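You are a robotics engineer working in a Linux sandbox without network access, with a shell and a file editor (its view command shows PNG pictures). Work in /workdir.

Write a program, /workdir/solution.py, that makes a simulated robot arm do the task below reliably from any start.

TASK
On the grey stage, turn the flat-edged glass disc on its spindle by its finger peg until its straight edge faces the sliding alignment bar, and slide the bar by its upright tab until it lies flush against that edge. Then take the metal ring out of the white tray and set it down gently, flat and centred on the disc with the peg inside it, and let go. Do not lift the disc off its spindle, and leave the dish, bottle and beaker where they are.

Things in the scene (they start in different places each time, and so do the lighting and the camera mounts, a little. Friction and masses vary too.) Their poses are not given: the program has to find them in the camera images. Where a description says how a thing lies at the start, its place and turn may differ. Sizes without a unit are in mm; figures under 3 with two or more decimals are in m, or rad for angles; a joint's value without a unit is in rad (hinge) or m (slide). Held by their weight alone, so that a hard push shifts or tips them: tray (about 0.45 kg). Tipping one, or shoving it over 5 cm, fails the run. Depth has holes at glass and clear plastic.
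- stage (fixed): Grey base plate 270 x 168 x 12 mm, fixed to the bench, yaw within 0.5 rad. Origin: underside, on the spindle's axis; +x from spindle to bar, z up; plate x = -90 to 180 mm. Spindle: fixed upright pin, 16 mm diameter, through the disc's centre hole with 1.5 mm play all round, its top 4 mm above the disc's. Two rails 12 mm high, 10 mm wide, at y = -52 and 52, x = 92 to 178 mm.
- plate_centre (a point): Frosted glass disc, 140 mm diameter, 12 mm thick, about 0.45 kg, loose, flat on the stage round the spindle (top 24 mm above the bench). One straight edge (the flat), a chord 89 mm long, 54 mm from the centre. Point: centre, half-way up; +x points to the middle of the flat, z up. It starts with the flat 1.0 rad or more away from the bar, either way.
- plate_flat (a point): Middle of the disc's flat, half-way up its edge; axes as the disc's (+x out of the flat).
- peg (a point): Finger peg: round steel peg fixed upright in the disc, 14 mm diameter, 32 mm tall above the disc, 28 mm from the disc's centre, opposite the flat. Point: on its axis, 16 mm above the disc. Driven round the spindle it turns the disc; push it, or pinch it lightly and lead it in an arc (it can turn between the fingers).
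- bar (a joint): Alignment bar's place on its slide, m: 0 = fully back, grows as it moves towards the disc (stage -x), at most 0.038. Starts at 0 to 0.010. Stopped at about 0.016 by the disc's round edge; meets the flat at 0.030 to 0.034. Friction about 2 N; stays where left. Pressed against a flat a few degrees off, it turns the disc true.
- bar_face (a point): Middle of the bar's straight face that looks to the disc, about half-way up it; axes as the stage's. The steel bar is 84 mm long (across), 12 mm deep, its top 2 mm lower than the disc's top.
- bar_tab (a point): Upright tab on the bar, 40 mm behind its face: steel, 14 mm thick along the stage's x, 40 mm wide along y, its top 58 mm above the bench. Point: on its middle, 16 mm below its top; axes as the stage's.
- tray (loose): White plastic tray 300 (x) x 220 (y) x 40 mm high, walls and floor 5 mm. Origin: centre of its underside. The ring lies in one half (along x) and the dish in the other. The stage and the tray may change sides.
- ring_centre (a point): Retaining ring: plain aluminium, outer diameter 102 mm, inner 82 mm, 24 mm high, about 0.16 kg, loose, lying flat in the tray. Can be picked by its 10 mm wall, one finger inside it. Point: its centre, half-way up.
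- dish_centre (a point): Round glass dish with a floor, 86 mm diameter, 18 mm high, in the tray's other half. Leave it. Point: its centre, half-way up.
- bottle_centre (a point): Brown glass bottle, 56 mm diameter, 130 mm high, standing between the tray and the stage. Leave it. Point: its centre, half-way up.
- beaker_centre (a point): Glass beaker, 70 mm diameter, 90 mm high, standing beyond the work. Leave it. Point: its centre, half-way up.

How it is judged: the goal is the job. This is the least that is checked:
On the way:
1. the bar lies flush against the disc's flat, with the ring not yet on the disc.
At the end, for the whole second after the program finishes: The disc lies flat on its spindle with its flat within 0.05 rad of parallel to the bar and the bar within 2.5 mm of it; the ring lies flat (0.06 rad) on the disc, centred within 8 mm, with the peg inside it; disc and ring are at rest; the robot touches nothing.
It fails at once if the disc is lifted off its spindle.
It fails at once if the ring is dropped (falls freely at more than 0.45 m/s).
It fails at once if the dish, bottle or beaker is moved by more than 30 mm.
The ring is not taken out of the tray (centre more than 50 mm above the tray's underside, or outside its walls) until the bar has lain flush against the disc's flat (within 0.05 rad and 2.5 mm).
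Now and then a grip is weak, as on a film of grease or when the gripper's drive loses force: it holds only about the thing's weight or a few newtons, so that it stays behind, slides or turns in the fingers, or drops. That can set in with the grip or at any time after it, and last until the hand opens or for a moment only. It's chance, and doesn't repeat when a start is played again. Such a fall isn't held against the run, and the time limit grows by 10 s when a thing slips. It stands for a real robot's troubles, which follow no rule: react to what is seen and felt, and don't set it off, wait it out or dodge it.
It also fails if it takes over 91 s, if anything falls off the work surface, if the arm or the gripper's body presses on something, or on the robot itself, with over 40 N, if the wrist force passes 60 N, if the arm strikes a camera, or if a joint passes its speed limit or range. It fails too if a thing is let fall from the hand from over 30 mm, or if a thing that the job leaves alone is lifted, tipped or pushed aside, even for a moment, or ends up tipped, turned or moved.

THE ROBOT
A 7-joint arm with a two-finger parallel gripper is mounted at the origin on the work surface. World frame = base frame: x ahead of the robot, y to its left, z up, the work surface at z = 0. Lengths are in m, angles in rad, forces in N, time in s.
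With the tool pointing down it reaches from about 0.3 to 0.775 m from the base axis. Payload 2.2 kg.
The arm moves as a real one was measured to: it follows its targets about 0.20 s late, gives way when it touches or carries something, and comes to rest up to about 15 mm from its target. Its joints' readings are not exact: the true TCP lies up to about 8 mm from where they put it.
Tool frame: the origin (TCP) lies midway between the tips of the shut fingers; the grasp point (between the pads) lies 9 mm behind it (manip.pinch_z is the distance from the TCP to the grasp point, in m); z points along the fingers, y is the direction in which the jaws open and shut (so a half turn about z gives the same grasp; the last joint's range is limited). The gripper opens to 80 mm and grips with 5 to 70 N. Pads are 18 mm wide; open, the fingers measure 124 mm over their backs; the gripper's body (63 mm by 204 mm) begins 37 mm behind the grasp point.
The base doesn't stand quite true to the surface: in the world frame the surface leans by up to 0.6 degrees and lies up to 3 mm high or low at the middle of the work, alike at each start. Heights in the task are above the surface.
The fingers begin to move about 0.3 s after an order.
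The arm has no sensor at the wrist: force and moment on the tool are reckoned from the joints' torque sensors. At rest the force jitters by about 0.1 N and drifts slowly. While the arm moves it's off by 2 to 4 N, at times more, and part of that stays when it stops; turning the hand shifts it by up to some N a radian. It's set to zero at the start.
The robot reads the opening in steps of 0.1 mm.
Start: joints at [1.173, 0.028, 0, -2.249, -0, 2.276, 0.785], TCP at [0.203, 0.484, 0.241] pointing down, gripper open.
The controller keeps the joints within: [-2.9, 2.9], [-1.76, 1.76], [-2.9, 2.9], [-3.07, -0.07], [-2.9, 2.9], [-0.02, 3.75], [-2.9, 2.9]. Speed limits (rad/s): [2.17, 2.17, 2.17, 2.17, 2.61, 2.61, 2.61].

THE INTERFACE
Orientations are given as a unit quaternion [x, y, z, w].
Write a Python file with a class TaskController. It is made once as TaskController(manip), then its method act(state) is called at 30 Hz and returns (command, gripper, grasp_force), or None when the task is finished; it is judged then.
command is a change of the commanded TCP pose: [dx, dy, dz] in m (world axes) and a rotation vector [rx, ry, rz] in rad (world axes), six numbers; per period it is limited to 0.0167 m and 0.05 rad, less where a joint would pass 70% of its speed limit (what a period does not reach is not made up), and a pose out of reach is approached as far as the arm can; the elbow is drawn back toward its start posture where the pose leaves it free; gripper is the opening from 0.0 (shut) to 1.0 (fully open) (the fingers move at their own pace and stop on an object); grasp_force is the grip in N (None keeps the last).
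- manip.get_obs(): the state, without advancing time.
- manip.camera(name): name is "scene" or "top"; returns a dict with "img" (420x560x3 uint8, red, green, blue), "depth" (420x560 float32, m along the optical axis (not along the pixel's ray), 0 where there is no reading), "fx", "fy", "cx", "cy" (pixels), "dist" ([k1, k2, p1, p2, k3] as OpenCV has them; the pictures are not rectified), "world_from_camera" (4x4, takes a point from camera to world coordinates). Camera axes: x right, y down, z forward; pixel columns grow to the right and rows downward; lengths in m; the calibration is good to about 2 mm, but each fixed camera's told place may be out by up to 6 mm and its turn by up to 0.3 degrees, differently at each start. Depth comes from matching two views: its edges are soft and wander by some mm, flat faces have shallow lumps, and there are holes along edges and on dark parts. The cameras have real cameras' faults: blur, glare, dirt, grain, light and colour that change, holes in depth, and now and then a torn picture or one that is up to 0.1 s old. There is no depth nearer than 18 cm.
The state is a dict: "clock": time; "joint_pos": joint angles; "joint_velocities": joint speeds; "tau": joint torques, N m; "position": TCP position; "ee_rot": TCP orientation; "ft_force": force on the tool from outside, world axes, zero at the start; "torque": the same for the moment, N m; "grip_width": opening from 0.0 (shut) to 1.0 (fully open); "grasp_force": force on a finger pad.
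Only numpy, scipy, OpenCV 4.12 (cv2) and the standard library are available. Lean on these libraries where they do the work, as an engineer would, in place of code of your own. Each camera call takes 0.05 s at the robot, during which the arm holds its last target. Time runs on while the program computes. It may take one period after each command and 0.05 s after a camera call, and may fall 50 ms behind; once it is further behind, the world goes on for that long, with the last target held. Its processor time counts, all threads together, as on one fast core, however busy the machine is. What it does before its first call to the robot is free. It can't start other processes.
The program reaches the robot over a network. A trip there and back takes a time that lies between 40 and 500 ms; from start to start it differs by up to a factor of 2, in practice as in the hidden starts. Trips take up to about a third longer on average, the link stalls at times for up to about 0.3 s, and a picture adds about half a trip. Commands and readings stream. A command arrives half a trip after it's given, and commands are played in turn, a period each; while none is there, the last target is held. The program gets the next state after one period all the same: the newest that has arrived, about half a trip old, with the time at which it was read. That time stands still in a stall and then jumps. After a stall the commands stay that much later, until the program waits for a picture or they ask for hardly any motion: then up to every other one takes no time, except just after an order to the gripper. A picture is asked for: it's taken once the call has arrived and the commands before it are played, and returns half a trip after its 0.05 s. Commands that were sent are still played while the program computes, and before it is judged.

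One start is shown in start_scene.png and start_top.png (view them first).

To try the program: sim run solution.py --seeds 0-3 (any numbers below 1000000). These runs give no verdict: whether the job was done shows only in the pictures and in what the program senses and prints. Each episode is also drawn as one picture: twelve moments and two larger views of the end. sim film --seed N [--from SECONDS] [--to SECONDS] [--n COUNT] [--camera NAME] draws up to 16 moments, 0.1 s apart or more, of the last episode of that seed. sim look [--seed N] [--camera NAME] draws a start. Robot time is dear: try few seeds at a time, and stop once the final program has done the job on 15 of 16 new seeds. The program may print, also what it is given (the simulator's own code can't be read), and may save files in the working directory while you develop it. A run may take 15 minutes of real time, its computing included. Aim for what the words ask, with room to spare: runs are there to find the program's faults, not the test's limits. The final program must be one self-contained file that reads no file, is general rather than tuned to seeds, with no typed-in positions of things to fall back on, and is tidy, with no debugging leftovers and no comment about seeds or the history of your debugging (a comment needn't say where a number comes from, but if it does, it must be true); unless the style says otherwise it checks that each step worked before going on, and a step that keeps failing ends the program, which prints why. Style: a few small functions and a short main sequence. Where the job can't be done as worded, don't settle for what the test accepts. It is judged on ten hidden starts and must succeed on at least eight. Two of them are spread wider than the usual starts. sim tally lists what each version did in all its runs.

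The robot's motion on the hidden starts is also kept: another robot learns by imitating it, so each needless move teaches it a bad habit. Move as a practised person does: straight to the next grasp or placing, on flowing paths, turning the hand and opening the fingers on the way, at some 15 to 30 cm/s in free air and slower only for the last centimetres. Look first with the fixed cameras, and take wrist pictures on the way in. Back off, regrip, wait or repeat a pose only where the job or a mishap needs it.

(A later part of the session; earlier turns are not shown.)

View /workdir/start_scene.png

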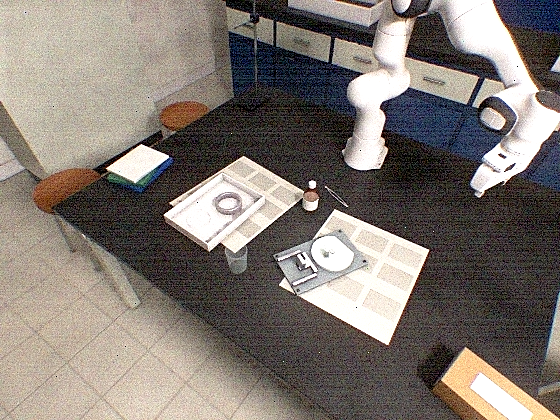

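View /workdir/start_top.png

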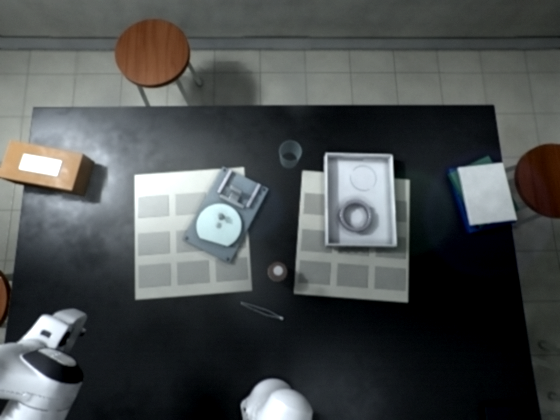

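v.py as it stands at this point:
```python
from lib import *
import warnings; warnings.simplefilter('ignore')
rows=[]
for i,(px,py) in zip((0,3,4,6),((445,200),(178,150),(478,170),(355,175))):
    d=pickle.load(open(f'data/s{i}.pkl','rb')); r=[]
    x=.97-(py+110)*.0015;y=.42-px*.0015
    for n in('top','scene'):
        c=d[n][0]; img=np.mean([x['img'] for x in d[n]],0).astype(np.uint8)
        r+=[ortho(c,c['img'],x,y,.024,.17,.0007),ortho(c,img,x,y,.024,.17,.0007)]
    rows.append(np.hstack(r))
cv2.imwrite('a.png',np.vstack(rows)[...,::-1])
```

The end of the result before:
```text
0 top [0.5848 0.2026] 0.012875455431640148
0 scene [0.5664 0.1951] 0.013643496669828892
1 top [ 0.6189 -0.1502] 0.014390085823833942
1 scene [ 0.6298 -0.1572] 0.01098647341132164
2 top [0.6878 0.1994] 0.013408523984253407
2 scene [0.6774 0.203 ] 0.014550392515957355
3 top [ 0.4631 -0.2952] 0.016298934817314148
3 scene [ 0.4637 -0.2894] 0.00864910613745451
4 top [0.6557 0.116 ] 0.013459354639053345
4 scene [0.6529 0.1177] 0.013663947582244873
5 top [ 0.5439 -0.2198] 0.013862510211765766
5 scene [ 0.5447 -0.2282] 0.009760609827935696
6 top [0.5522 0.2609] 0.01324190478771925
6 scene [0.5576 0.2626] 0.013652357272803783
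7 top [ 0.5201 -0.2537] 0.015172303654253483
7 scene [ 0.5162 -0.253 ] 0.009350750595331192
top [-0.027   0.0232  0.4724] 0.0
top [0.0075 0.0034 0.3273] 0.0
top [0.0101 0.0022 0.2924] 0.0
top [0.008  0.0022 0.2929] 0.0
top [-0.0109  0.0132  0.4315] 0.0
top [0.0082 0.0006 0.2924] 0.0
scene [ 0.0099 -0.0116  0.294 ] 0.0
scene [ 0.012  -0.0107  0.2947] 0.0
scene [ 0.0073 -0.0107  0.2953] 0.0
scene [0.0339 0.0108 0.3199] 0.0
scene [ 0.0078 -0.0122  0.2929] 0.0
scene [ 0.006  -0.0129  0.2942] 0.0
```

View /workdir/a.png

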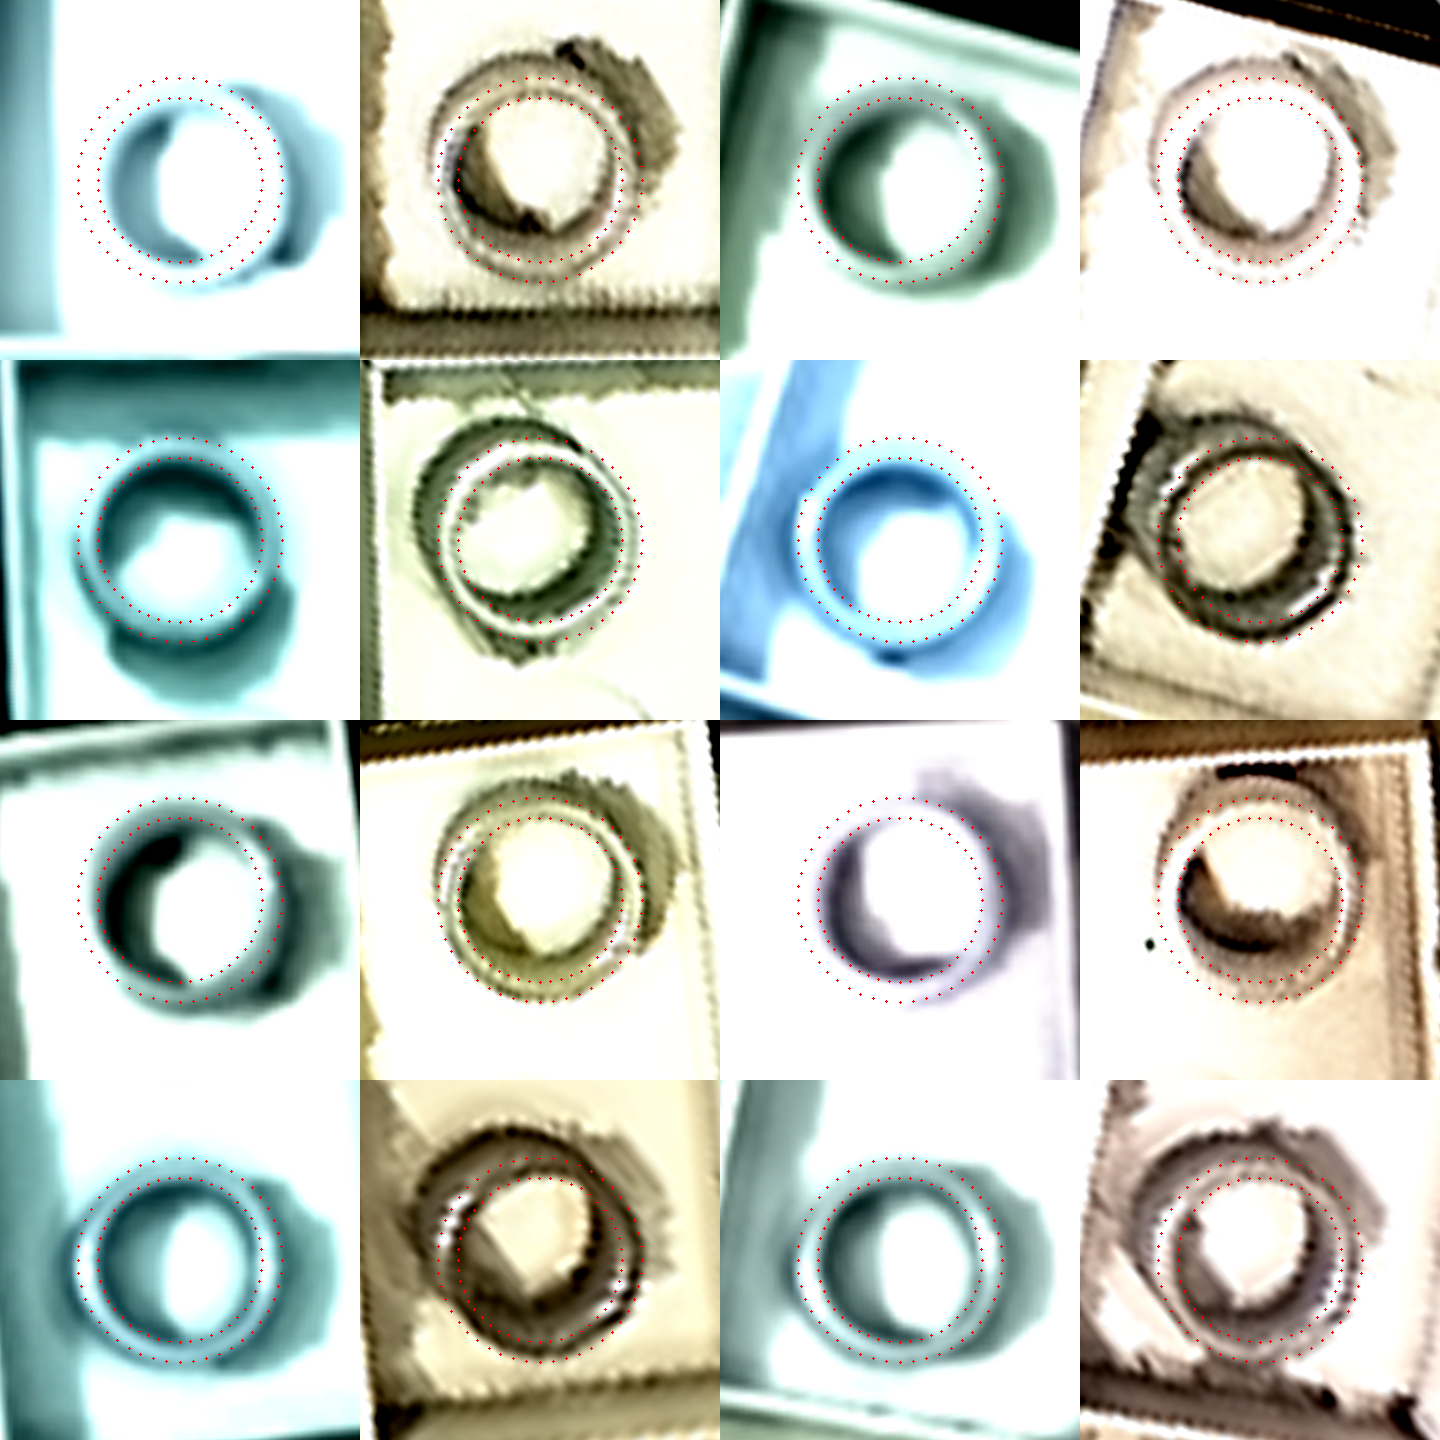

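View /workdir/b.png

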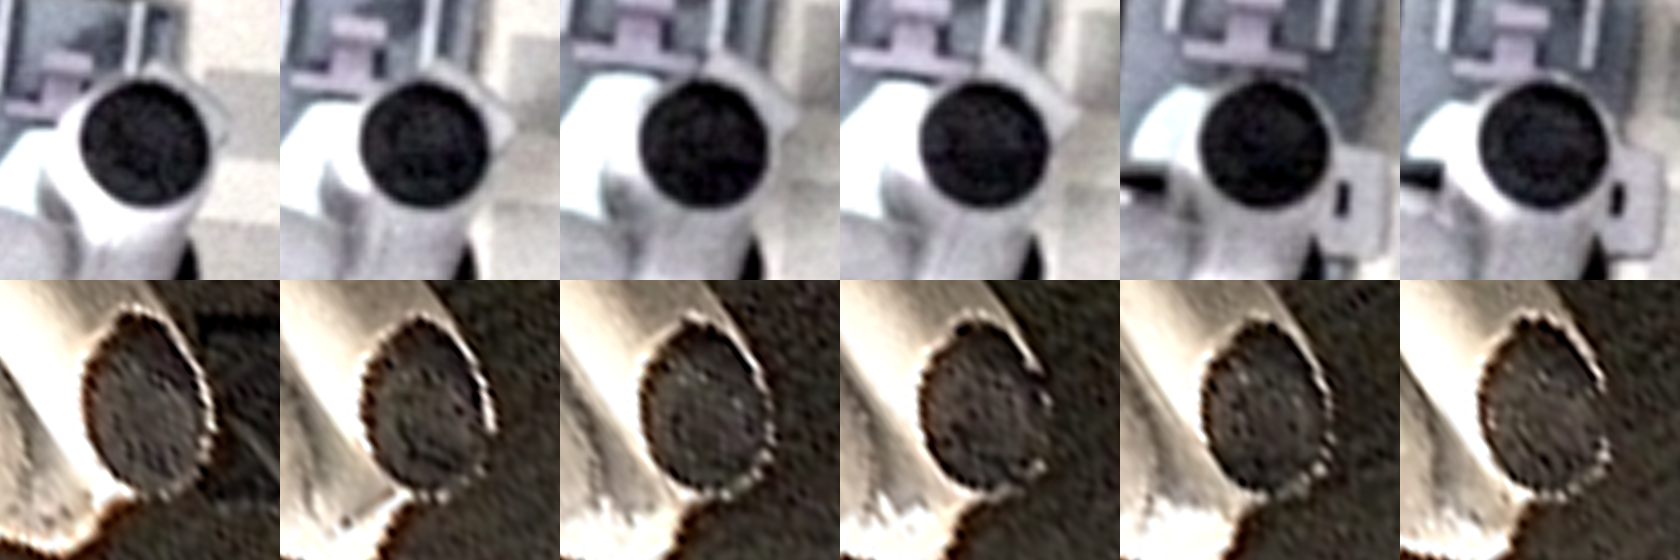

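```bash
cd /workdir; cat > solution.py <<'E'
"""Turn the disc's flat to the bar, slide the bar flush, and seat the ring on the disc.

The fixed cameras locate everything to some millimetres.  Pinching the peg and the tab
tells how far that is from the arm's own readings, which makes the ring's placing exact.
A hand pose is (x, y, z, yaw of the jaws' axis, tilt about x, tilt about y).
"""
from collections import deque

import cv2
import numpy as np
from scipy import ndimage
from scipy.spatial.transform import Rotation

# The parts, in m; heights are above the bench.
PLATE_TOP, DISC_TOP, PEG_TOP = 0.012, 0.024, 0.056
DISC_R, FLAT_DIST, PEG_ORBIT, PEG_WIDTH = 0.070, 0.054, 0.028, 0.014
TAB_BACK, TAB_SET = 0.126, 0.040          # tab's x with the bar fully back; its set-back from the face
TAB_THICK, TAB_WIDE = 0.014, 0.040
RING_R, RING_WALL, RING_H = 0.046, 0.010, 0.024   # RING_R runs along the middle of the wall
SCREWS = np.array([[x, y] for x in (-0.080, 0.170) for y in (-0.072, 0.072)])

# The hand and how it moves.
DT, FULL_OPENING, WRIST_RANGE = 1 / 30, 0.080, 2.65
FAST, NEAR, CREEP, TURN_RATE = 0.27, 0.07, 0.022, 1.2
PINCH_HEIGHT, OPENING, MARGIN = 0.038, 0.044, 0.025
UP = np.array([0, 0, 1.0, 0, 0, 0])
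FREE, LEVEL, HELD = np.eye(3), np.diag([1.0, 1, 0]), np.zeros((3, 3))   # axes that may be trimmed
TRIES = 5

# The plan view in which things are searched for.
CELL = 0.003
GRID = np.stack(np.meshgrid(np.arange(0.2, 0.95, CELL), np.arange(-0.55, 0.55, CELL), indexing="ij"), -1)


class Mishap(Exception):
    """A step did not have the effect it should have."""


def expect(condition, complaint):
    if not condition:
        raise Mishap(complaint)


# ---------------------------------------------------------------- geometry

def unit(angle):
    return np.stack([np.cos(angle), np.sin(angle)], -1)


def wrap(angle, period=2 * np.pi):
    return (angle + period / 2) % period - period / 2


def turned(xy, angle):
    c, s = np.cos(angle), np.sin(angle)
    return np.stack([c * xy[..., 0] - s * xy[..., 1], s * xy[..., 0] + c * xy[..., 1]], -1)


def at_height(xy, z):
    return np.concatenate([xy, np.broadcast_to(z, xy.shape[:-1])[..., None]], -1)


def placed(poses, xy, z):
    """World points of the local points xy, for each (x, y, yaw) in poses."""
    poses = poses.reshape((-1,) + (1,) * (xy.ndim - 1) + (3,))
    return at_height(poses[..., :2] + turned(xy, poses[..., 2]), z)


def hand_pose(xy, z, yaw):
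    poses = np.zeros(np.broadcast_shapes(xy.shape[:-1], np.shape(yaw)) + (6,))
    poses[..., :2], poses[..., 2], poses[..., 3] = xy, z, yaw
    return poses


def orientation(pose):
    pointing_down = Rotation.from_euler("xz", [np.pi, pose[3] + np.pi / 2])
    return Rotation.from_rotvec([pose[4], pose[5], 0]) * pointing_down


def wrist_angle(poses):
    """The last joint's angle at these hand poses, roughly."""
    return np.arctan2(poses[..., 1], poses[..., 0]) - poses[..., 3] - np.pi / 4


def elbow_angle(poses):
    """The elbow's bend at these hand poses, roughly; it changes fast near full reach."""
    span = np.hypot(np.hypot(poses[..., 0], poses[..., 1]) - 0.088, poses[..., 2] - 0.115)
    return np.arccos(np.clip((span ** 2 - 0.261) / 0.257, -1, 0.98))


def search(score, guess, spans, counts=5, rounds=5):
    """Maximise a vectorised score on a grid round the guess, then on ever finer grids."""
    spans, counts = np.array(spans, float), np.broadcast_to(counts, len(spans))
    for _ in range(rounds):
        axes = [np.linspace(-s, s, n) for s, n in zip(spans, counts)]
        trials = guess + np.stack(np.meshgrid(*axes), -1).reshape(-1, len(spans))
        scores = score(trials)
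        guess = trials[np.argmax(scores)]
        spans, counts = 2 * spans / np.maximum(counts - 1, 1), np.where(counts > 1, 5, 1)
    return guess, scores.max()


# ---------------------------------------------------------------- seeing

class Camera:
    """A fixed camera and its latest view: grey picture, heights above the bench, depth holes."""

    def __init__(self, manip, name):
        self.manip, self.name, self.rays = manip, name, None

    def look(self, count=1):
        shots = [self.manip.camera(self.name) for _ in range(count)]
        grey = np.median([cv2.cvtColor(s["img"], cv2.COLOR_RGB2GRAY) for s in shots], 0)
        self.grey = cv2.GaussianBlur(grey.astype(np.float32), (0, 0), 0.6)
        depths = np.array([s["depth"] for s in shots])
        readings = (depths > 0).sum(0)
        depth = depths.sum(0) / np.maximum(readings, 1)
        if self.rays is None:
            self.calibrate(shots[0], depth)
        self.holes = (readings <= count / 2).astype(np.float32)
        self.height = np.where(readings, self.eye[2] + self.drop * depth, 0).astype(np.float32)

    def calibrate(self, shot, depth):
        """Take the lens model, and scale the depth so that the bench comes out at height zero."""
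        pose = np.asarray(shot["world_from_camera"])
        self.axes, self.eye, self.dist = pose[:3, :3], pose[:3, 3].copy(), np.asarray(shot["dist"])
        self.matrix = np.array([[shot["fx"], 0, shot["cx"]], [0, shot["fy"], shot["cy"]], [0, 0, 1]])
        pixels = np.indices(depth.shape)[::-1].reshape(2, -1).T[:, None].astype(np.float32)
        ideal = cv2.undistortPoints(pixels, self.matrix, self.dist).reshape(*depth.shape, 2)
        self.rays = at_height(ideal, 1.0) @ self.axes.T
        cloud = self.eye + self.rays * depth[..., None]
        points = cloud[::4, ::4].reshape(-1, 3)
        points = points[np.all(abs(points - [0.52, 0, 0]) < [0.33, 0.5, 0.05], -1)]
        terms, plane = at_height(points[:, :2], 1.0), np.array([0, 0, np.median(points[:, 2])])
        for band in (0.010, 0.007, 0.005, 0.004):
            near = abs(terms @ plane - points[:, 2]) < band
            plane = np.linalg.lstsq(terms[near], points[near, 2], rcond=None)[0]
        bench = cloud[..., :2] @ plane[:2] + plane[2]
        self.drop = self.rays[..., 2] * self.eye[2] / (self.eye[2] - bench)

    def pixels(self, points):
        local = (points - self.eye) @ self.axes
        xy = local[..., :2] / local[..., 2:]
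        r2 = (xy ** 2).sum(-1, keepdims=True)
        xy = xy * (1 + r2 * (self.dist[0] + r2 * (self.dist[1] + r2 * self.dist[4])))
        return xy * self.matrix.diagonal()[:2] + self.matrix[:2, 2]

    def sample(self, image, points):
        uv = self.pixels(points)
        return ndimage.map_coordinates(image, [uv[..., 1], uv[..., 0]], order=1, mode="nearest")

    def plan(self, image, z):
        """The image as it falls on the plan view's grid at height z."""
        return cv2.remap(image, self.pixels(at_height(GRID, z)).astype(np.float32), None, cv2.INTER_LINEAR)


def patch(radius):
    steps = np.arange(-round(radius / CELL), round(radius / CELL) + 1) * CELL
    return np.stack(np.meshgrid(steps, steps, indexing="ij"), -1)


def match(plan, relief):
    """How well a relief fits each place of a height plan, in shape and in size (0 to 1)."""
    relief = cv2.GaussianBlur(relief.astype(np.float32), (0, 0), 1.2)
    plan = np.pad(plan, len(relief) // 2)
    size = cv2.matchTemplate(plan, relief, cv2.TM_CCOEFF) / (relief.var() * relief.size)
    return cv2.matchTemplate(plan, relief, cv2.TM_CCOEFF_NORMED) * np.clip(size / 0.5, 0, 1)


def peak(scores):
    return scores.max(), GRID.reshape(-1, 2)[scores.argmax()]


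def stage_relief(xy):
    x, y = xy[..., 0], abs(xy[..., 1])
    relief = PLATE_TOP * ((abs(x - 0.045) < 0.135) & (y < 0.084))
    relief[np.hypot(x, y) < DISC_R] = DISC_TOP
    relief[(abs(x - 0.135) < 0.043) & (abs(y - 0.052) < 0.005)] = DISC_TOP    # rails
    relief[(abs(x - 0.100) < 0.020) & (y < 0.015)] = DISC_TOP                 # bar's stem
    relief[(abs(x - 0.121) < 0.009) & (y < 0.020)] = 0.045                    # tab
    return relief


def find_stage(camera):
    """The spindle's place and the stage's yaw, roughly, from the heights."""
    plan = np.clip(camera.plan(camera.height, 0.018), 0, 0.05)
    xy, middle = patch(0.165), np.array([0.045, 0])
    fits = [(*peak(match(plan, stage_relief(turned(xy, -yaw) + middle))), yaw) for yaw in np.linspace(-1, 1, 17)]
    score, centre, yaw = max(fits, key=lambda fit: fit[0])
    expect(score > 0.6, "the stage is not to be seen")
    return centre - turned(middle, yaw), yaw


def disc_contrast(camera, poses, reach=0.003):
    """How much brighter it is just inside the disc's outline than just outside."""
    half = np.arccos(FLAT_DIST / DISC_R) + 0.08
    rim = unit(np.linspace(half, 2 * np.pi - half, 36))
    flat = np.c_[np.full(14, FLAT_DIST), np.linspace(-0.038, 0.038, 14)]
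    edge, outward = np.vstack([DISC_R * rim, flat]), np.vstack([rim, unit(np.zeros(14))])
    grey = camera.sample(camera.grey, placed(poses, edge + reach * np.array([-outward, outward]), DISC_TOP))
    return np.tanh((grey[:, 0] - grey[:, 1]) / 80).mean(-1)


def find_disc(camera, centre, slack):
    """The disc's (x, y, angle of the flat), its centre being within slack of the given one."""
    rough, _ = search(lambda p: disc_contrast(camera, p, 0.005), np.r_[centre, 0],
                      [slack, slack, np.pi], [7, 7, 37], rounds=1)
    return search(lambda p: disc_contrast(camera, p), rough, [slack / 3, slack / 3, 0.2], 7)


def screw_contrast(camera, poses):
    """How much darker than their surroundings the stage's four corner screws are."""
    halo = np.vstack([[0, 0], 0.007 * unit(np.arange(8) * np.pi / 4)])
    grey = camera.sample(camera.grey, placed(poses, SCREWS[:, None] + halo, PLATE_TOP + 0.002))
    return (np.median(grey[..., 1:], -1) - grey[..., 0]).mean(-1)


def fit_ring(camera, centre, top):
    """The ring's centre, the plane of its crest (slope x, slope y, height) and its relief."""
    circle = unit(np.arange(36) * np.pi / 18)

    def heights(poses):
        bands = np.multiply.outer(RING_R + np.array([-0.012, 0, 0.012]), circle)
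        return camera.sample(camera.height, placed(poses, bands, top - 0.006))

    def relief(poses):
        inside, crest, outside = np.moveaxis(heights(poses), 1, 0)
        return np.clip(crest - (inside + outside) / 2, -0.005, 0.02).mean(-1)

    pose, score = search(relief, np.r_[centre, 0], [0.008, 0.008, 0], [5, 5, 1])
    crest = np.linalg.lstsq(at_height(RING_R * circle, 1.0), heights(pose)[0, 1], rcond=None)[0]
    return pose[:2], crest, score


class Bench:
    """What is known of the work.  Places are as the cameras see them; adding `offset` gives
    what the arm reads there."""

    def __init__(self, manip):
        self.cameras = self.top, self.scene = Camera(manip, "top"), Camera(manip, "scene")
        self.offset, self.doubt = np.zeros(2), np.eye(2) * 0.005 ** 2
        self.yaw, self.bar_flush, self.peg_misses = None, False, 0

    def survey(self):
        """Find everything; the arm has to be out of the way."""
        for camera in self.cameras:
            camera.look(2)
        if self.yaw is None:
            self.locate_stage()
        (top, _), (scene, _) = (find_disc(camera, self.spindle, 0.004) for camera in self.cameras)
        self.disc = np.r_[(top[:2] + scene[:2]) / 2, top[2] + wrap(scene[2] - top[2]) / 2]
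        self.locate_ring()

    def locate_stage(self):
        """Find the stage and the tall glassware, and make the two cameras agree on the spindle."""
        centre, yaw = find_stage(self.top)
        discs = [find_disc(camera, centre, slack)[0] for camera, slack in zip(self.cameras, (0.012, 0.021))]
        expect(abs(wrap(discs[0][2] - discs[1][2])) < 0.15, "the cameras disagree about the disc")
        self.spindle = 0.6 * discs[0][:2] + 0.4 * discs[1][:2]
        yaws = []
        for camera, disc in zip(self.cameras, discs):
            camera.eye[:2] += self.spindle - disc[:2]
            pose, _ = search(lambda p: screw_contrast(camera, p), np.r_[self.spindle, yaw],
                             [0.004, 0.004, 0.18], [5, 5, 31])
            yaws.append(pose[2])
        expect(np.ptp(yaws) < 0.06, "the cameras disagree about the stage")
        self.yaw = np.mean(yaws)
        self.glassware = np.vstack([self.solid_at(0.080, 0.100), self.solid_at(0.110, 0.135)])

    def solid_at(self, z, top):
        """Outline points (x, y, top) of what both cameras see as glass or as reaching up to z."""
        solid = [(c.plan(c.holes, z) > 0.3) | (c.plan(c.height, z) > z - 0.012) for c in self.cameras]
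        solid = ndimage.binary_opening(solid[0] & solid[1] & (abs(GRID[..., 1]) < 0.35))
        return at_height(GRID[solid & ~ndimage.binary_erosion(solid)][::2], top)

    def locate_ring(self):
        """Find the centre of the ring's underside, its slope, and what stands close round it."""
        relief = RING_H * (abs(np.linalg.norm(patch(0.057), axis=-1) - RING_R) < RING_WALL / 2)
        fits = []
        for top in (0.028, 0.048):
            scores = [match(np.clip(c.plan(c.height, top - 0.004), 0, 0.09), relief) for c in self.cameras]
            fits.append((*peak(0.6 * scores[0] + 0.4 * scores[1]), top))
        score, centre, top = max(fits, key=lambda fit: fit[0])
        expect(score > 0.35, "the ring is not to be seen")
        centre, crest, _ = fit_ring(self.top, centre, top)
        base = crest[2] - 0.018
        self.ring = np.r_[0.6 * centre + 0.4 * fit_ring(self.scene, centre, base + RING_H)[0], base]
        self.ring_slope = crest[:2] * (np.linalg.norm(crest[:2]) > 0.09)
        tops = self.top.plan(self.top.height, base + RING_H) + 0.010
        tops[self.top.plan(self.top.holes, 0.018) > 0.3] = 0.025
        away = np.linalg.norm(GRID - centre, axis=-1)
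        close = (abs(away - RING_R) > 0.013) & (away < 0.16) & (tops > base + 0.019)
        self.clutter = at_height(GRID[close], tops[close])[::3]

    def watch_disc(self, camera):
        """Measure the disc anew near where it was; the hand may hide some of it."""
        for _ in range(2):
            camera.look()
            disc, score = find_disc(camera, self.spindle, 0.003)
            if score > 0.25:
                self.disc = disc
                return
        raise Mishap("the disc is not to be seen")

    def disc_error(self):
        return wrap(self.yaw - self.disc[2])

    def ring_seated(self, within):
        return (np.linalg.norm(self.ring[:2] - self.disc[:2]) < within
                and self.ring[2] < DISC_TOP + 0.010 and not self.ring_slope.any())

    def learn_offset(self, arm, point):
        """The jaws are shut on a point seen by the cameras: correct the offset along their axis."""
        axis = unit(arm.goal[3])
        gain = self.doubt @ axis / (axis @ self.doubt @ axis + 0.001 ** 2)
        self.offset = self.offset + gain * (axis @ (arm.position[:2] - point - self.offset))
        self.doubt = self.doubt - np.outer(gain, axis @ self.doubt)


# ---------------------------------------------------------------- moving

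def clearance(poses, obstacles, ring_side=0):
    """Least distance from body, fingers and carried ring to the obstacles (x, y, top)."""
    boxes = [(0, 0.102, 0.032, 0.046), (0, OPENING / 2 + 0.018, 0.011, 0)]   # centre, half sizes, underside
    if ring_side:
        boxes.append((ring_side * RING_R, 0.052, 0.052, -0.010))
    poses = poses[..., None, :]
    local = turned(obstacles[:, :2] - poses[..., :2], -poses[..., 3])
    gaps = [np.maximum(np.maximum(abs(local[..., 0] - centre) - length, abs(local[..., 1]) - width),
                       poses[..., 2] + underside - obstacles[:, 2]) for centre, length, width, underside in boxes]
    return np.min(gaps, axis=(0, -1), initial=1.0)


def awkwardness(poses, obstacles):
    """Cost of hand poses that crowd an obstacle, the wrist's limit or the arm's reach."""
    crowding = np.maximum(1 - clearance(poses, obstacles) / MARGIN, 0)
    stretch = np.maximum(np.hypot(poses[..., 0], poses[..., 1]) - 0.68, 0)
    return 10 * crowding ** 2 + 20 * stretch + 100 * (abs(wrist_angle(poses)) > WRIST_RANGE)


def glide(waypoints, speeds, blend=0.5):
    """One pose per period through the waypoints, with corners, start and stop rounded off."""
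    legs = [np.linspace(a, b, 9)[1:] for a, b in zip(waypoints, waypoints[1:])]
    poses = np.vstack([waypoints[0], *legs])
    steps = np.diff(poses, axis=0)
    times = np.max([np.linalg.norm(steps[:, :3], axis=1) / np.repeat(np.broadcast_to(speeds, len(legs)), 8),
                    np.linalg.norm(steps[:, 3:], axis=1) / TURN_RATE,
                    abs(np.diff(wrist_angle(poses))) / 1.5, abs(np.diff(elbow_angle(poses))) / 1.1], 0)
    times = np.r_[0, np.cumsum(times + 1e-6)]
    ticks = np.arange(-blend, times[-1] + blend + DT, DT)
    window = np.hanning(round(blend / DT) + 2)[1:-1]
    return np.stack([np.convolve(np.interp(ticks, times, column), window / window.sum(), "valid")
                     for column in poses.T], -1)


def hop(start, ends, speeds, obstacles, ring_side=0):
    """The lowest clear arch from start to the first of ends, and on through the others."""
    paths, gaps = [], []
    for height in (0.095, 0.120, 0.145, 0.170, 0.200):
        rise = start + UP * max(height - start[2], 0)
        over = ends[0] + UP * max(height - ends[0][2], 0)
        paths.append(glide([start, rise, over, *ends], [0.18, FAST, 0.15, *speeds]))
        gaps.append(min(clearance(paths[-1][::3], obstacles, ring_side).min(), MARGIN))
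        if gaps[-1] == MARGIN:
            break
    return paths[np.argmax(np.array(gaps) > max(gaps) - 0.002)]


class Arm:
    """Turns hand poses into commands, and trims away what the arm's friction leaves over."""

    def __init__(self, state):
        self.state = state
        self.sent = self.position.copy(), Rotation.from_quat(state["ee_rot"])
        jaws = self.sent[1].apply([0, 1, 0])
        self.goal = hand_pose(self.position[:2], self.position[2], np.arctan2(jaws[1], jaws[0]))
        self.trim, self.opening, self.grip_force = np.zeros(3), FULL_OPENING, 10.0
        self.trail = deque([np.r_[self.position, self.trim]] * 24, maxlen=24)

    position = property(lambda self: np.asarray(self.state["position"]))
    force = property(lambda self: np.asarray(self.state["ft_force"]))
    width = property(lambda self: self.state["grip_width"] * FULL_OPENING)

    def command(self, goal, axes):
        """The command for one period.  The arm runs late, so it is compared with the nearest
        of its earlier goals, and trim that can't have acted yet is allowed for."""
        goals, trims = np.hsplit(np.array(self.trail), 2)
        errors = goals[:-7] - self.position
        error = errors[np.argmin(np.linalg.norm(errors, axis=1))]
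        if np.linalg.norm(goal[:2] - goals[-12, :2]) > 0.030:
            self.trim = 0.93 * self.trim
        else:
            self.trim = np.clip(self.trim + 4 * DT * axes @ (error - self.trim + trims[-12]), -0.025, 0.025)
        self.goal = goal
        self.trail.append(np.r_[goal[:3], self.trim])
        move = goal[:3] + self.trim - self.sent[0]
        move *= 0.015 / max(np.linalg.norm(move), 0.015)
        turn = (orientation(goal) * self.sent[1].inv()).as_rotvec()
        self.sent = self.sent[0] + move, orientation(goal)
        return np.r_[move, turn], self.opening / FULL_OPENING, self.grip_force

    def follow(self, path, axes=FREE, until=lambda: False):
        """Play a path; returns whether `until` cut it short."""
        for pose in path:
            if until():
                return True
            yield self.command(pose, axes)
        return False

    def hold(self, seconds, axes=HELD, until=lambda: False):
        return (yield from self.follow([self.goal] * round(seconds / DT), axes, until))

    def settle(self, axes, tolerance, seconds=1.5):
        def arrived():
            still = np.abs(self.state["joint_velocities"]).max() < 0.06
            return still and np.linalg.norm(axes @ (self.goal[:3] - self.position)) < tolerance
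        return (yield from self.hold(seconds, axes, arrived))

    def ease(self, direction):
        """Stop pressing along a direction, but stay in touch."""
        self.goal = self.goal + np.r_[direction * (direction @ (self.position - self.goal[:3])), 0, 0, 0]
        self.trim = self.trim + direction * (0.002 - direction @ self.trim)
        self.trail.extend([np.r_[self.goal[:3], self.trim]] * len(self.trail))

    def touching(self):
        """Whether an open finger bears on something."""
        return self.state["grasp_force"] > 1.5

    def pinch(self, width, force, name, axes=HELD):
        """Shut the fingers and check that they stop on something of the expected width."""
        self.opening, self.grip_force = 0.0, force
        yield from self.hold(2.0, axes, lambda: self.width < width + 0.003)
        yield from self.hold(0.2)
        expect(abs(self.width - width) < 0.004, f"the fingers missed the {name}")

    def release(self, opening=OPENING):
        self.opening, start = opening, self.width
        yield from self.hold(1.5, until=lambda: self.width > min(start + 0.006, opening - 0.002))


# ---------------------------------------------------------------- the steps

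def reach_down(arm, bench, pose, name):
    """Bring the open fingers down round the peg or the tab."""
    path = hop(arm.goal, [pose + 0.012 * UP, pose], [NEAR], bench.glassware)
    blocked = yield from arm.follow(path, until=lambda: arm.touching() and arm.goal[2] < 0.07)
    expect(not blocked, f"a finger came down on the {name}")
    yield from arm.settle(LEVEL, 0.003, 0.8)


def peg_arc(bench, turn, yaw_from, yaw_to):
    """Hand poses that lead the peg through a turn, while the jaws go from one yaw to another."""
    share = np.linspace(0, 1, 16)
    xy = bench.spindle + bench.offset - PEG_ORBIT * unit(bench.disc[2] + turn * share)
    return hand_pose(xy, PINCH_HEIGHT, np.multiply.outer(yaw_from, 1 - share) + np.multiply.outer(yaw_to, share))


def plan_turn(arm, bench):
    """The arc on which the hand best turns with the disc, jaws along the peg's way (or across
    it, if that missed the peg), clear of the glassware and within the wrist's range."""
    best = bench.disc[2] + np.pi / 2 * (1 + bench.peg_misses)
    skew, slip = (a.ravel() for a in np.meshgrid(np.arange(-30, 31) * np.pi / 15, np.linspace(-0.6, 0.6, 5)))
    start = arm.goal[3] + wrap(best - arm.goal[3], np.pi) + skew
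    short = bench.disc_error()
    options = []
    for turn in (short, short - np.sign(short) * 2 * np.pi):
        arcs = peg_arc(bench, turn, start, start + turn + slip)
        cost = (awkwardness(arcs[:, ::3], bench.glassware).max(1) + abs(turn) + 3 * slip ** 2
                + wrap(skew, np.pi) ** 2 + wrap(skew + slip, np.pi) ** 2 + 0.1 * abs(skew))
        options.append((cost.min(), arcs[cost.argmin()]))
    arc = min(options, key=lambda option: option[0])[1]
    expect(clearance(arc, bench.glassware).min() > 0.004, "there is no room for the hand to turn the disc")
    return arc


def turn_disc(arm, bench):
    arc = plan_turn(arm, bench)
    arm.opening = OPENING
    yield from reach_down(arm, bench, arc[0], "peg")
    bench.peg_misses += 1
    yield from arm.pinch(PEG_WIDTH, 10, "peg")
    along = np.r_[unit(bench.yaw + np.pi / 2), 0]
    for _ in range(3):
        lost = yield from arm.follow(glide(arc, NEAR, 0.35), HELD, lambda: arm.width < PEG_WIDTH / 2)
        expect(not lost, "the peg slipped out of the fingers")
        yield from arm.settle(np.outer(along, along), 0.002, 1.0)
        bench.watch_disc(bench.scene)
        error = bench.disc_error()
        if abs(error) < 0.10:
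            bench.learn_offset(arm, bench.disc[:2] - PEG_ORBIT * unit(bench.disc[2]))
            bench.peg_misses -= 1
            return (yield from arm.release())
        arc = peg_arc(bench, error, arm.goal[3], arm.goal[3] + np.clip(error, -0.2, 0.2))
        arc += arm.goal - arc[0]
    raise Mishap("the disc does not follow the peg")


def slide_bar(arm, bench):
    outward = unit(bench.yaw)
    home = bench.spindle + (FLAT_DIST + TAB_SET) * outward
    yaws = bench.yaw + np.arange(-4, 5) * np.pi / 2
    crosswise = np.arange(-4, 5) % 2
    poses = hand_pose(bench.spindle + bench.offset + (TAB_BACK - 0.007) * outward, PINCH_HEIGHT + 0.002, yaws)
    known = np.einsum("ij,jk,ik->i", unit(yaws), bench.doubt, unit(yaws)) < np.trace(bench.doubt) / 4
    choice = np.argmin(awkwardness(poses, bench.glassware) + known + 0.5 * crosswise + 0.1 * abs(yaws - arm.goal[3]))
    width, arm.opening = (TAB_WIDE, 0.070) if crosswise[choice] else (TAB_THICK, 0.056)
    yield from reach_down(arm, bench, poses[choice], "tab")
    yield from arm.pinch(width, 25, "tab")

    inward, resting = -np.r_[outward, 0], arm.force
    near, beyond = (hand_pose(home + bench.offset + d * outward, arm.goal[2], arm.goal[3]) for d in (0.006, -0.028))
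    yield from arm.follow(glide([arm.goal, near, beyond], [NEAR, CREEP], 0.3), HELD,
                          lambda: (resting - arm.force) @ inward > 8)
    yield from arm.hold(0.3)
    short = (arm.position[:2] - home - bench.offset) @ outward
    expect(abs(arm.width - width) < 0.004 and short < 0.011, "the bar did not go home")
    bench.learn_offset(arm, home - 0.0015 * outward)
    bench.bar_flush = True
    arm.ease(inward)
    yield from arm.release(0.070 if crosswise[choice] else OPENING)


def plan_carry(arm, bench):
    """Where to take the ring and where to set it down, and the side of the hand it is on."""
    bearings = np.arange(-24, 24) * np.pi / 12
    slope = bench.ring_slope
    rim = RING_R * unit(bearings)
    seats = bench.yaw + np.add.outer([-2 * np.pi, 0, 2 * np.pi], [-1.6, -1.3, -1.0, -0.7, 0.7, 1.0, 1.3, 1.6]).ravel()
    options = []
    for side, flip in ((-1, 0), (1, np.pi)):
        picks = hand_pose(bench.ring[:2] + bench.offset + rim, bench.ring[2] + rim @ slope, bearings + flip)
        picks[:, 4:] = slope[1], -slope[0]
        puts = hand_pose(bench.disc[:2] + bench.offset + RING_R * unit(seats), DISC_TOP, seats + flip)
        pick_cost = (awkwardness(picks, bench.glassware) + 0.3 * awkwardness(picks, bench.clutter)
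                     + 0.3 * abs(picks[:, 3] - arm.goal[3]) + 1000 * np.maximum(-rim @ slope, 0))
        cost = (pick_cost[:, None] + awkwardness(puts, bench.glassware)
                + 0.3 * abs(picks[:, None, 3] - puts[:, 3]))
        i, j = np.unravel_index(cost.argmin(), cost.shape)
        options.append((cost[i, j], picks[i], puts[j], side))
    return min(options, key=lambda option: option[0])[1:]


def pick_ring(arm, bench, pose):
    """Straddle the ring's wall, fingertips down to what it lies on, and grip it."""
    down = orientation(pose).apply([0, 0, 1])
    ends = [pose + depth * np.r_[down, 0, 0, 0] for depth in (-0.045, -0.012, 0 if pose[4:].any() else 0.020)]
    arm.opening = OPENING
    path = hop(arm.goal, ends, [NEAR, CREEP], bench.glassware)
    arrived = lambda: np.linalg.norm(arm.goal[:3] - pose[:3]) < 0.05
    touched = yield from arm.follow(path, until=lambda: arrived() and arm.touching())
    if touched:
        arm.ease(down)
        expect(arm.position[2] < pose[2] + 0.017, "a finger came down on the ring")
    yield from arm.pinch(RING_WALL, 45, "ring")


def place_ring(arm, bench, pose, side):
    """Carry the ring over the peg and lower it until the disc bears it."""
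    held = arm.width
    lost = lambda: arm.width < held - 0.004
    above = pose + (PEG_TOP - DISC_TOP + 0.014) * UP
    above[:2] -= 0.004 * unit(bench.yaw)      # keeps the ring's wall well off the peg
    expect(not (yield from arm.follow(hop(arm.goal, [above], [], bench.glassware, side), until=lost)),
           "the ring slipped out of the fingers")
    yield from arm.settle(LEVEL, 0.002)
    resting = arm.force[2]
    path = glide([above, pose + 0.012 * UP, pose - 0.025 * UP], [0.05, CREEP], 0.3)
    landed = yield from arm.follow(path, LEVEL, lambda: lost() or arm.force[2] - resting > 4.5)
    arm.ease(-UP[:3])
    expect(not lost(), "the ring slipped out of the fingers")
    yield from arm.release()
    yield from arm.follow(glide([arm.goal, arm.goal + 0.025 * UP, arm.goal + 0.13 * UP], [NEAR, FAST]))


def move_ring(arm, bench):
    pick, put, side = plan_carry(arm, bench)
    yield from pick_ring(arm, bench, pick)
    bench.watch_disc(bench.scene)
    bench.bar_flush = abs(bench.disc_error()) < 0.05
    expect(bench.bar_flush, "the flat is not parallel to the bar")
    yield from place_ring(arm, bench, put, side)


def stand_aside(arm, bench):
    """Let go, and clear the cameras' view of the work."""
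    if arm.opening == 0:
        yield from arm.release()
    bearing = np.copysign(1.1, arm.goal[1])
    aside = hand_pose(0.5 * unit(bearing), 0.22, bearing - np.pi / 4 - np.clip(wrist_angle(arm.goal), -1.5, 1.5))
    clear = arm.goal + UP * max(0.17 - arm.goal[2], 0)
    yield from arm.follow(glide([arm.goal, clear, aside], [0.15, FAST]))


def job(arm, bench):
    for _ in range(TRIES):
        try:
            bench.survey()
            if abs(bench.disc_error()) > 0.15:
                bench.bar_flush = False
                yield from turn_disc(arm, bench)
            if not bench.bar_flush:
                yield from slide_bar(arm, bench)
            if not bench.ring_seated(0.006):
                yield from move_ring(arm, bench)
            print("Done: the bar is flush and the ring is seated.")
            return
        except Mishap as mishap:
            print(f"At {arm.state['clock']:.1f} s: {mishap}.")
            yield from stand_aside(arm, bench)
    print(f"Giving up after {TRIES} tries.")


class TaskController:
    def __init__(self, manip):
        self.arm = Arm(manip.get_obs())
        self.commands = job(self.arm, Bench(manip))

    def act(self, state):
        self.arm.state = state
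        return next(self.commands, None)
E
cat > tail.py <<'E'

# ======== dev logging
import pickle as _pk
_Base = TaskController
class _M:
    def __init__(s,m,o): s.m=m; s.o=o
    def get_obs(s): return s.m.get_obs()
    def camera(s,n):
        c=s.m.camera(n); s.o.pics.append((s.o.tag(),n,s.m.get_obs(),c)); return c
class TaskController(_Base):
    def __init__(s,m):
        s.log=[]; s.pics=[]; s.m=_M(m,s); s.arm=Arm(m.get_obs()); s.bench=Bench(s.m); s.commands=s.wrap(); s.last=''
    def tag(s):
        g=getattr(s,'job',None); n=[]
        while g is not None and hasattr(g,'gi_code'): n.append(g.gi_code.co_name); g=g.gi_yieldfrom
        return '/'.join(x for x in n[1:] if x not in('follow',))
    def wrap(s):
        s.job=job(s.arm,s.bench); yield from s.job
        print('end',round(s.arm.state['clock'],1),'offset',np.round(s.bench.offset*1e3,1),'derr',round(s.bench.disc_error(),3))
        for n in('scene','top'): s.m.camera(n)
        yield from stand_aside(s.arm,s.bench); yield from s.arm.hold(.3)
        for n in('scene','top')*2: s.m.camera(n)
    def act(s,st):
        r=_Base.act(s,st); t=s.tag()
        if EXTRA and t!=s.last and t in EXTRA:
            for n in('top','scene'): s.m.camera(n)
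        s.last=t
        s.log.append(dict(st,cmd=s.arm.goal[:3].copy(),yaw=s.arm.goal[3],tag=t,trim=s.arm.trim.copy()))
        if r is None:
            h=int(abs(s.pics[0][3]['world_from_camera'][0,3])*1e7); print('log',h)
            _pk.dump((s.log,s.pics,{k:v for k,v in vars(s.bench).items() if k not in('cameras','top','scene')}),open(f'data/r{h}.pkl','wb'))
        return r
EXTRA=('turn_disc/pinch/hold','move_ring/place_ring/settle/hold')
E
cat > rund.sh <<'E'
#!/bin/bash
cat solution.py tail.py $2 > dev.py
sim run dev.py --seeds $1 | tee out.txt
awk '/^seed [0-9]+:/{s=$2; sub(":","",s)} /^ +log /{print "mv data/r"$2".pkl data/run"s".pkl"}' out.txt | sh
E
chmod +x rund.sh
cat > t3.py <<'E'
from solution import *
import pickle,time,sys
np.set_printoptions(precision=3,suppress=True,linewidth=160)
class M:
    def __init__(s,d): s.d=d; s.i=0
    def camera(s,n): s.i+=1; return s.d[n][s.i%2]
ims=[]
for i in range(8):
    d=pickle.load(open(f'data/s{i}.pkl','rb')); b=Bench(M(d)); a=Arm(d['st']); t=time.process_time(); b.survey(); t1=time.process_time()
    arc=plan_turn(a,b); t2=time.process_time(); p,q,s=plan_carry(a,b); t3=time.process_time(); h=hop(p,[q],[],b.glassware,s);t4=time.process_time()
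    print(i,b.disc,round(b.yaw,3),b.ring,b.ring_slope,len(b.glassware),len(b.clutter),np.diff([t,t1,t2,t3,t4]))
    print('   arc',arc[[0,-1],3],wrist_angle(arc[[0,-1]]),round(b.disc_error(),2),wrap(arc[-1,3]-b.yaw-np.pi/2,np.pi).round(2),clearance(arc,b.glassware).min().round(3),p,q,clearance(p,b.clutter).round(3),h[:,2].max().round(3))
    im=cv2.cvtColor(b.top.plan(b.top.grey,.024).astype(np.uint8),cv2.COLOR_GRAY2BGR)
    for P,col in((b.glassware,(0,0,255)),(b.clutter,(255,0,0)),(np.array([p,q]),(0,200,0))):
        ij=np.round((P[:,:2]-GRID[0,0])/CELL).astype(int); im[ij[:,0],ij[:,1]]=col
    ims.append(cv2.resize(im[::-1,::-1],None,fx=2,fy=2,interpolation=0))
cv2.imwrite('a.png',np.hstack([np.vstack(ims[:4]),np.vstack(ims[4:])]))
E
python3 t3.py
```

View /workdir/a.png

```text
0 [ 0.457 -0.224 -2.107] -0.485 [0.578 0.2   0.002] [0.089 0.032] 174 491 [1.113 0.046 0.007 0.002]
   arc [-0.536  1.085] [-0.649 -2.324] 1.62 0.0 0.076 [ 0.611  0.167  0.004 -0.785  0.032 -0.089] [ 0.475 -0.266  0.024 -1.185  0.     0.   ] 0.008 0.095
Traceback (most recent call last):
  File "/workdir/t3.py", line 10, in <module>
    arc=plan_turn(a,b); t2=time.process_time(); p,q,s=plan_carry(a,b); t3=time.process_time(); h=hop(p,[q],[],b.glassware,s);t4=time.process_time()
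  File "/workdir/solution.py", line 472, in plan_turn
    expect(clearance(arc, bench.glassware).min() > 0.004, "there is no room for the hand to turn the disc")
    ~~~~~~^^^^^^^^^^^^^^^^^^^^^^^^^^^^^^^^^^^^^^^^^^^^^^^^^^^^^^^^^^^^^^^^^^^^^^^^^^^^^^^^^^^^^^^^^^^^^^^^^
  File "/workdir/solution.py", line 41, in expect
    raise Mishap(complaint)
solution.Mishap: there is no room for the hand to turn the disc
```

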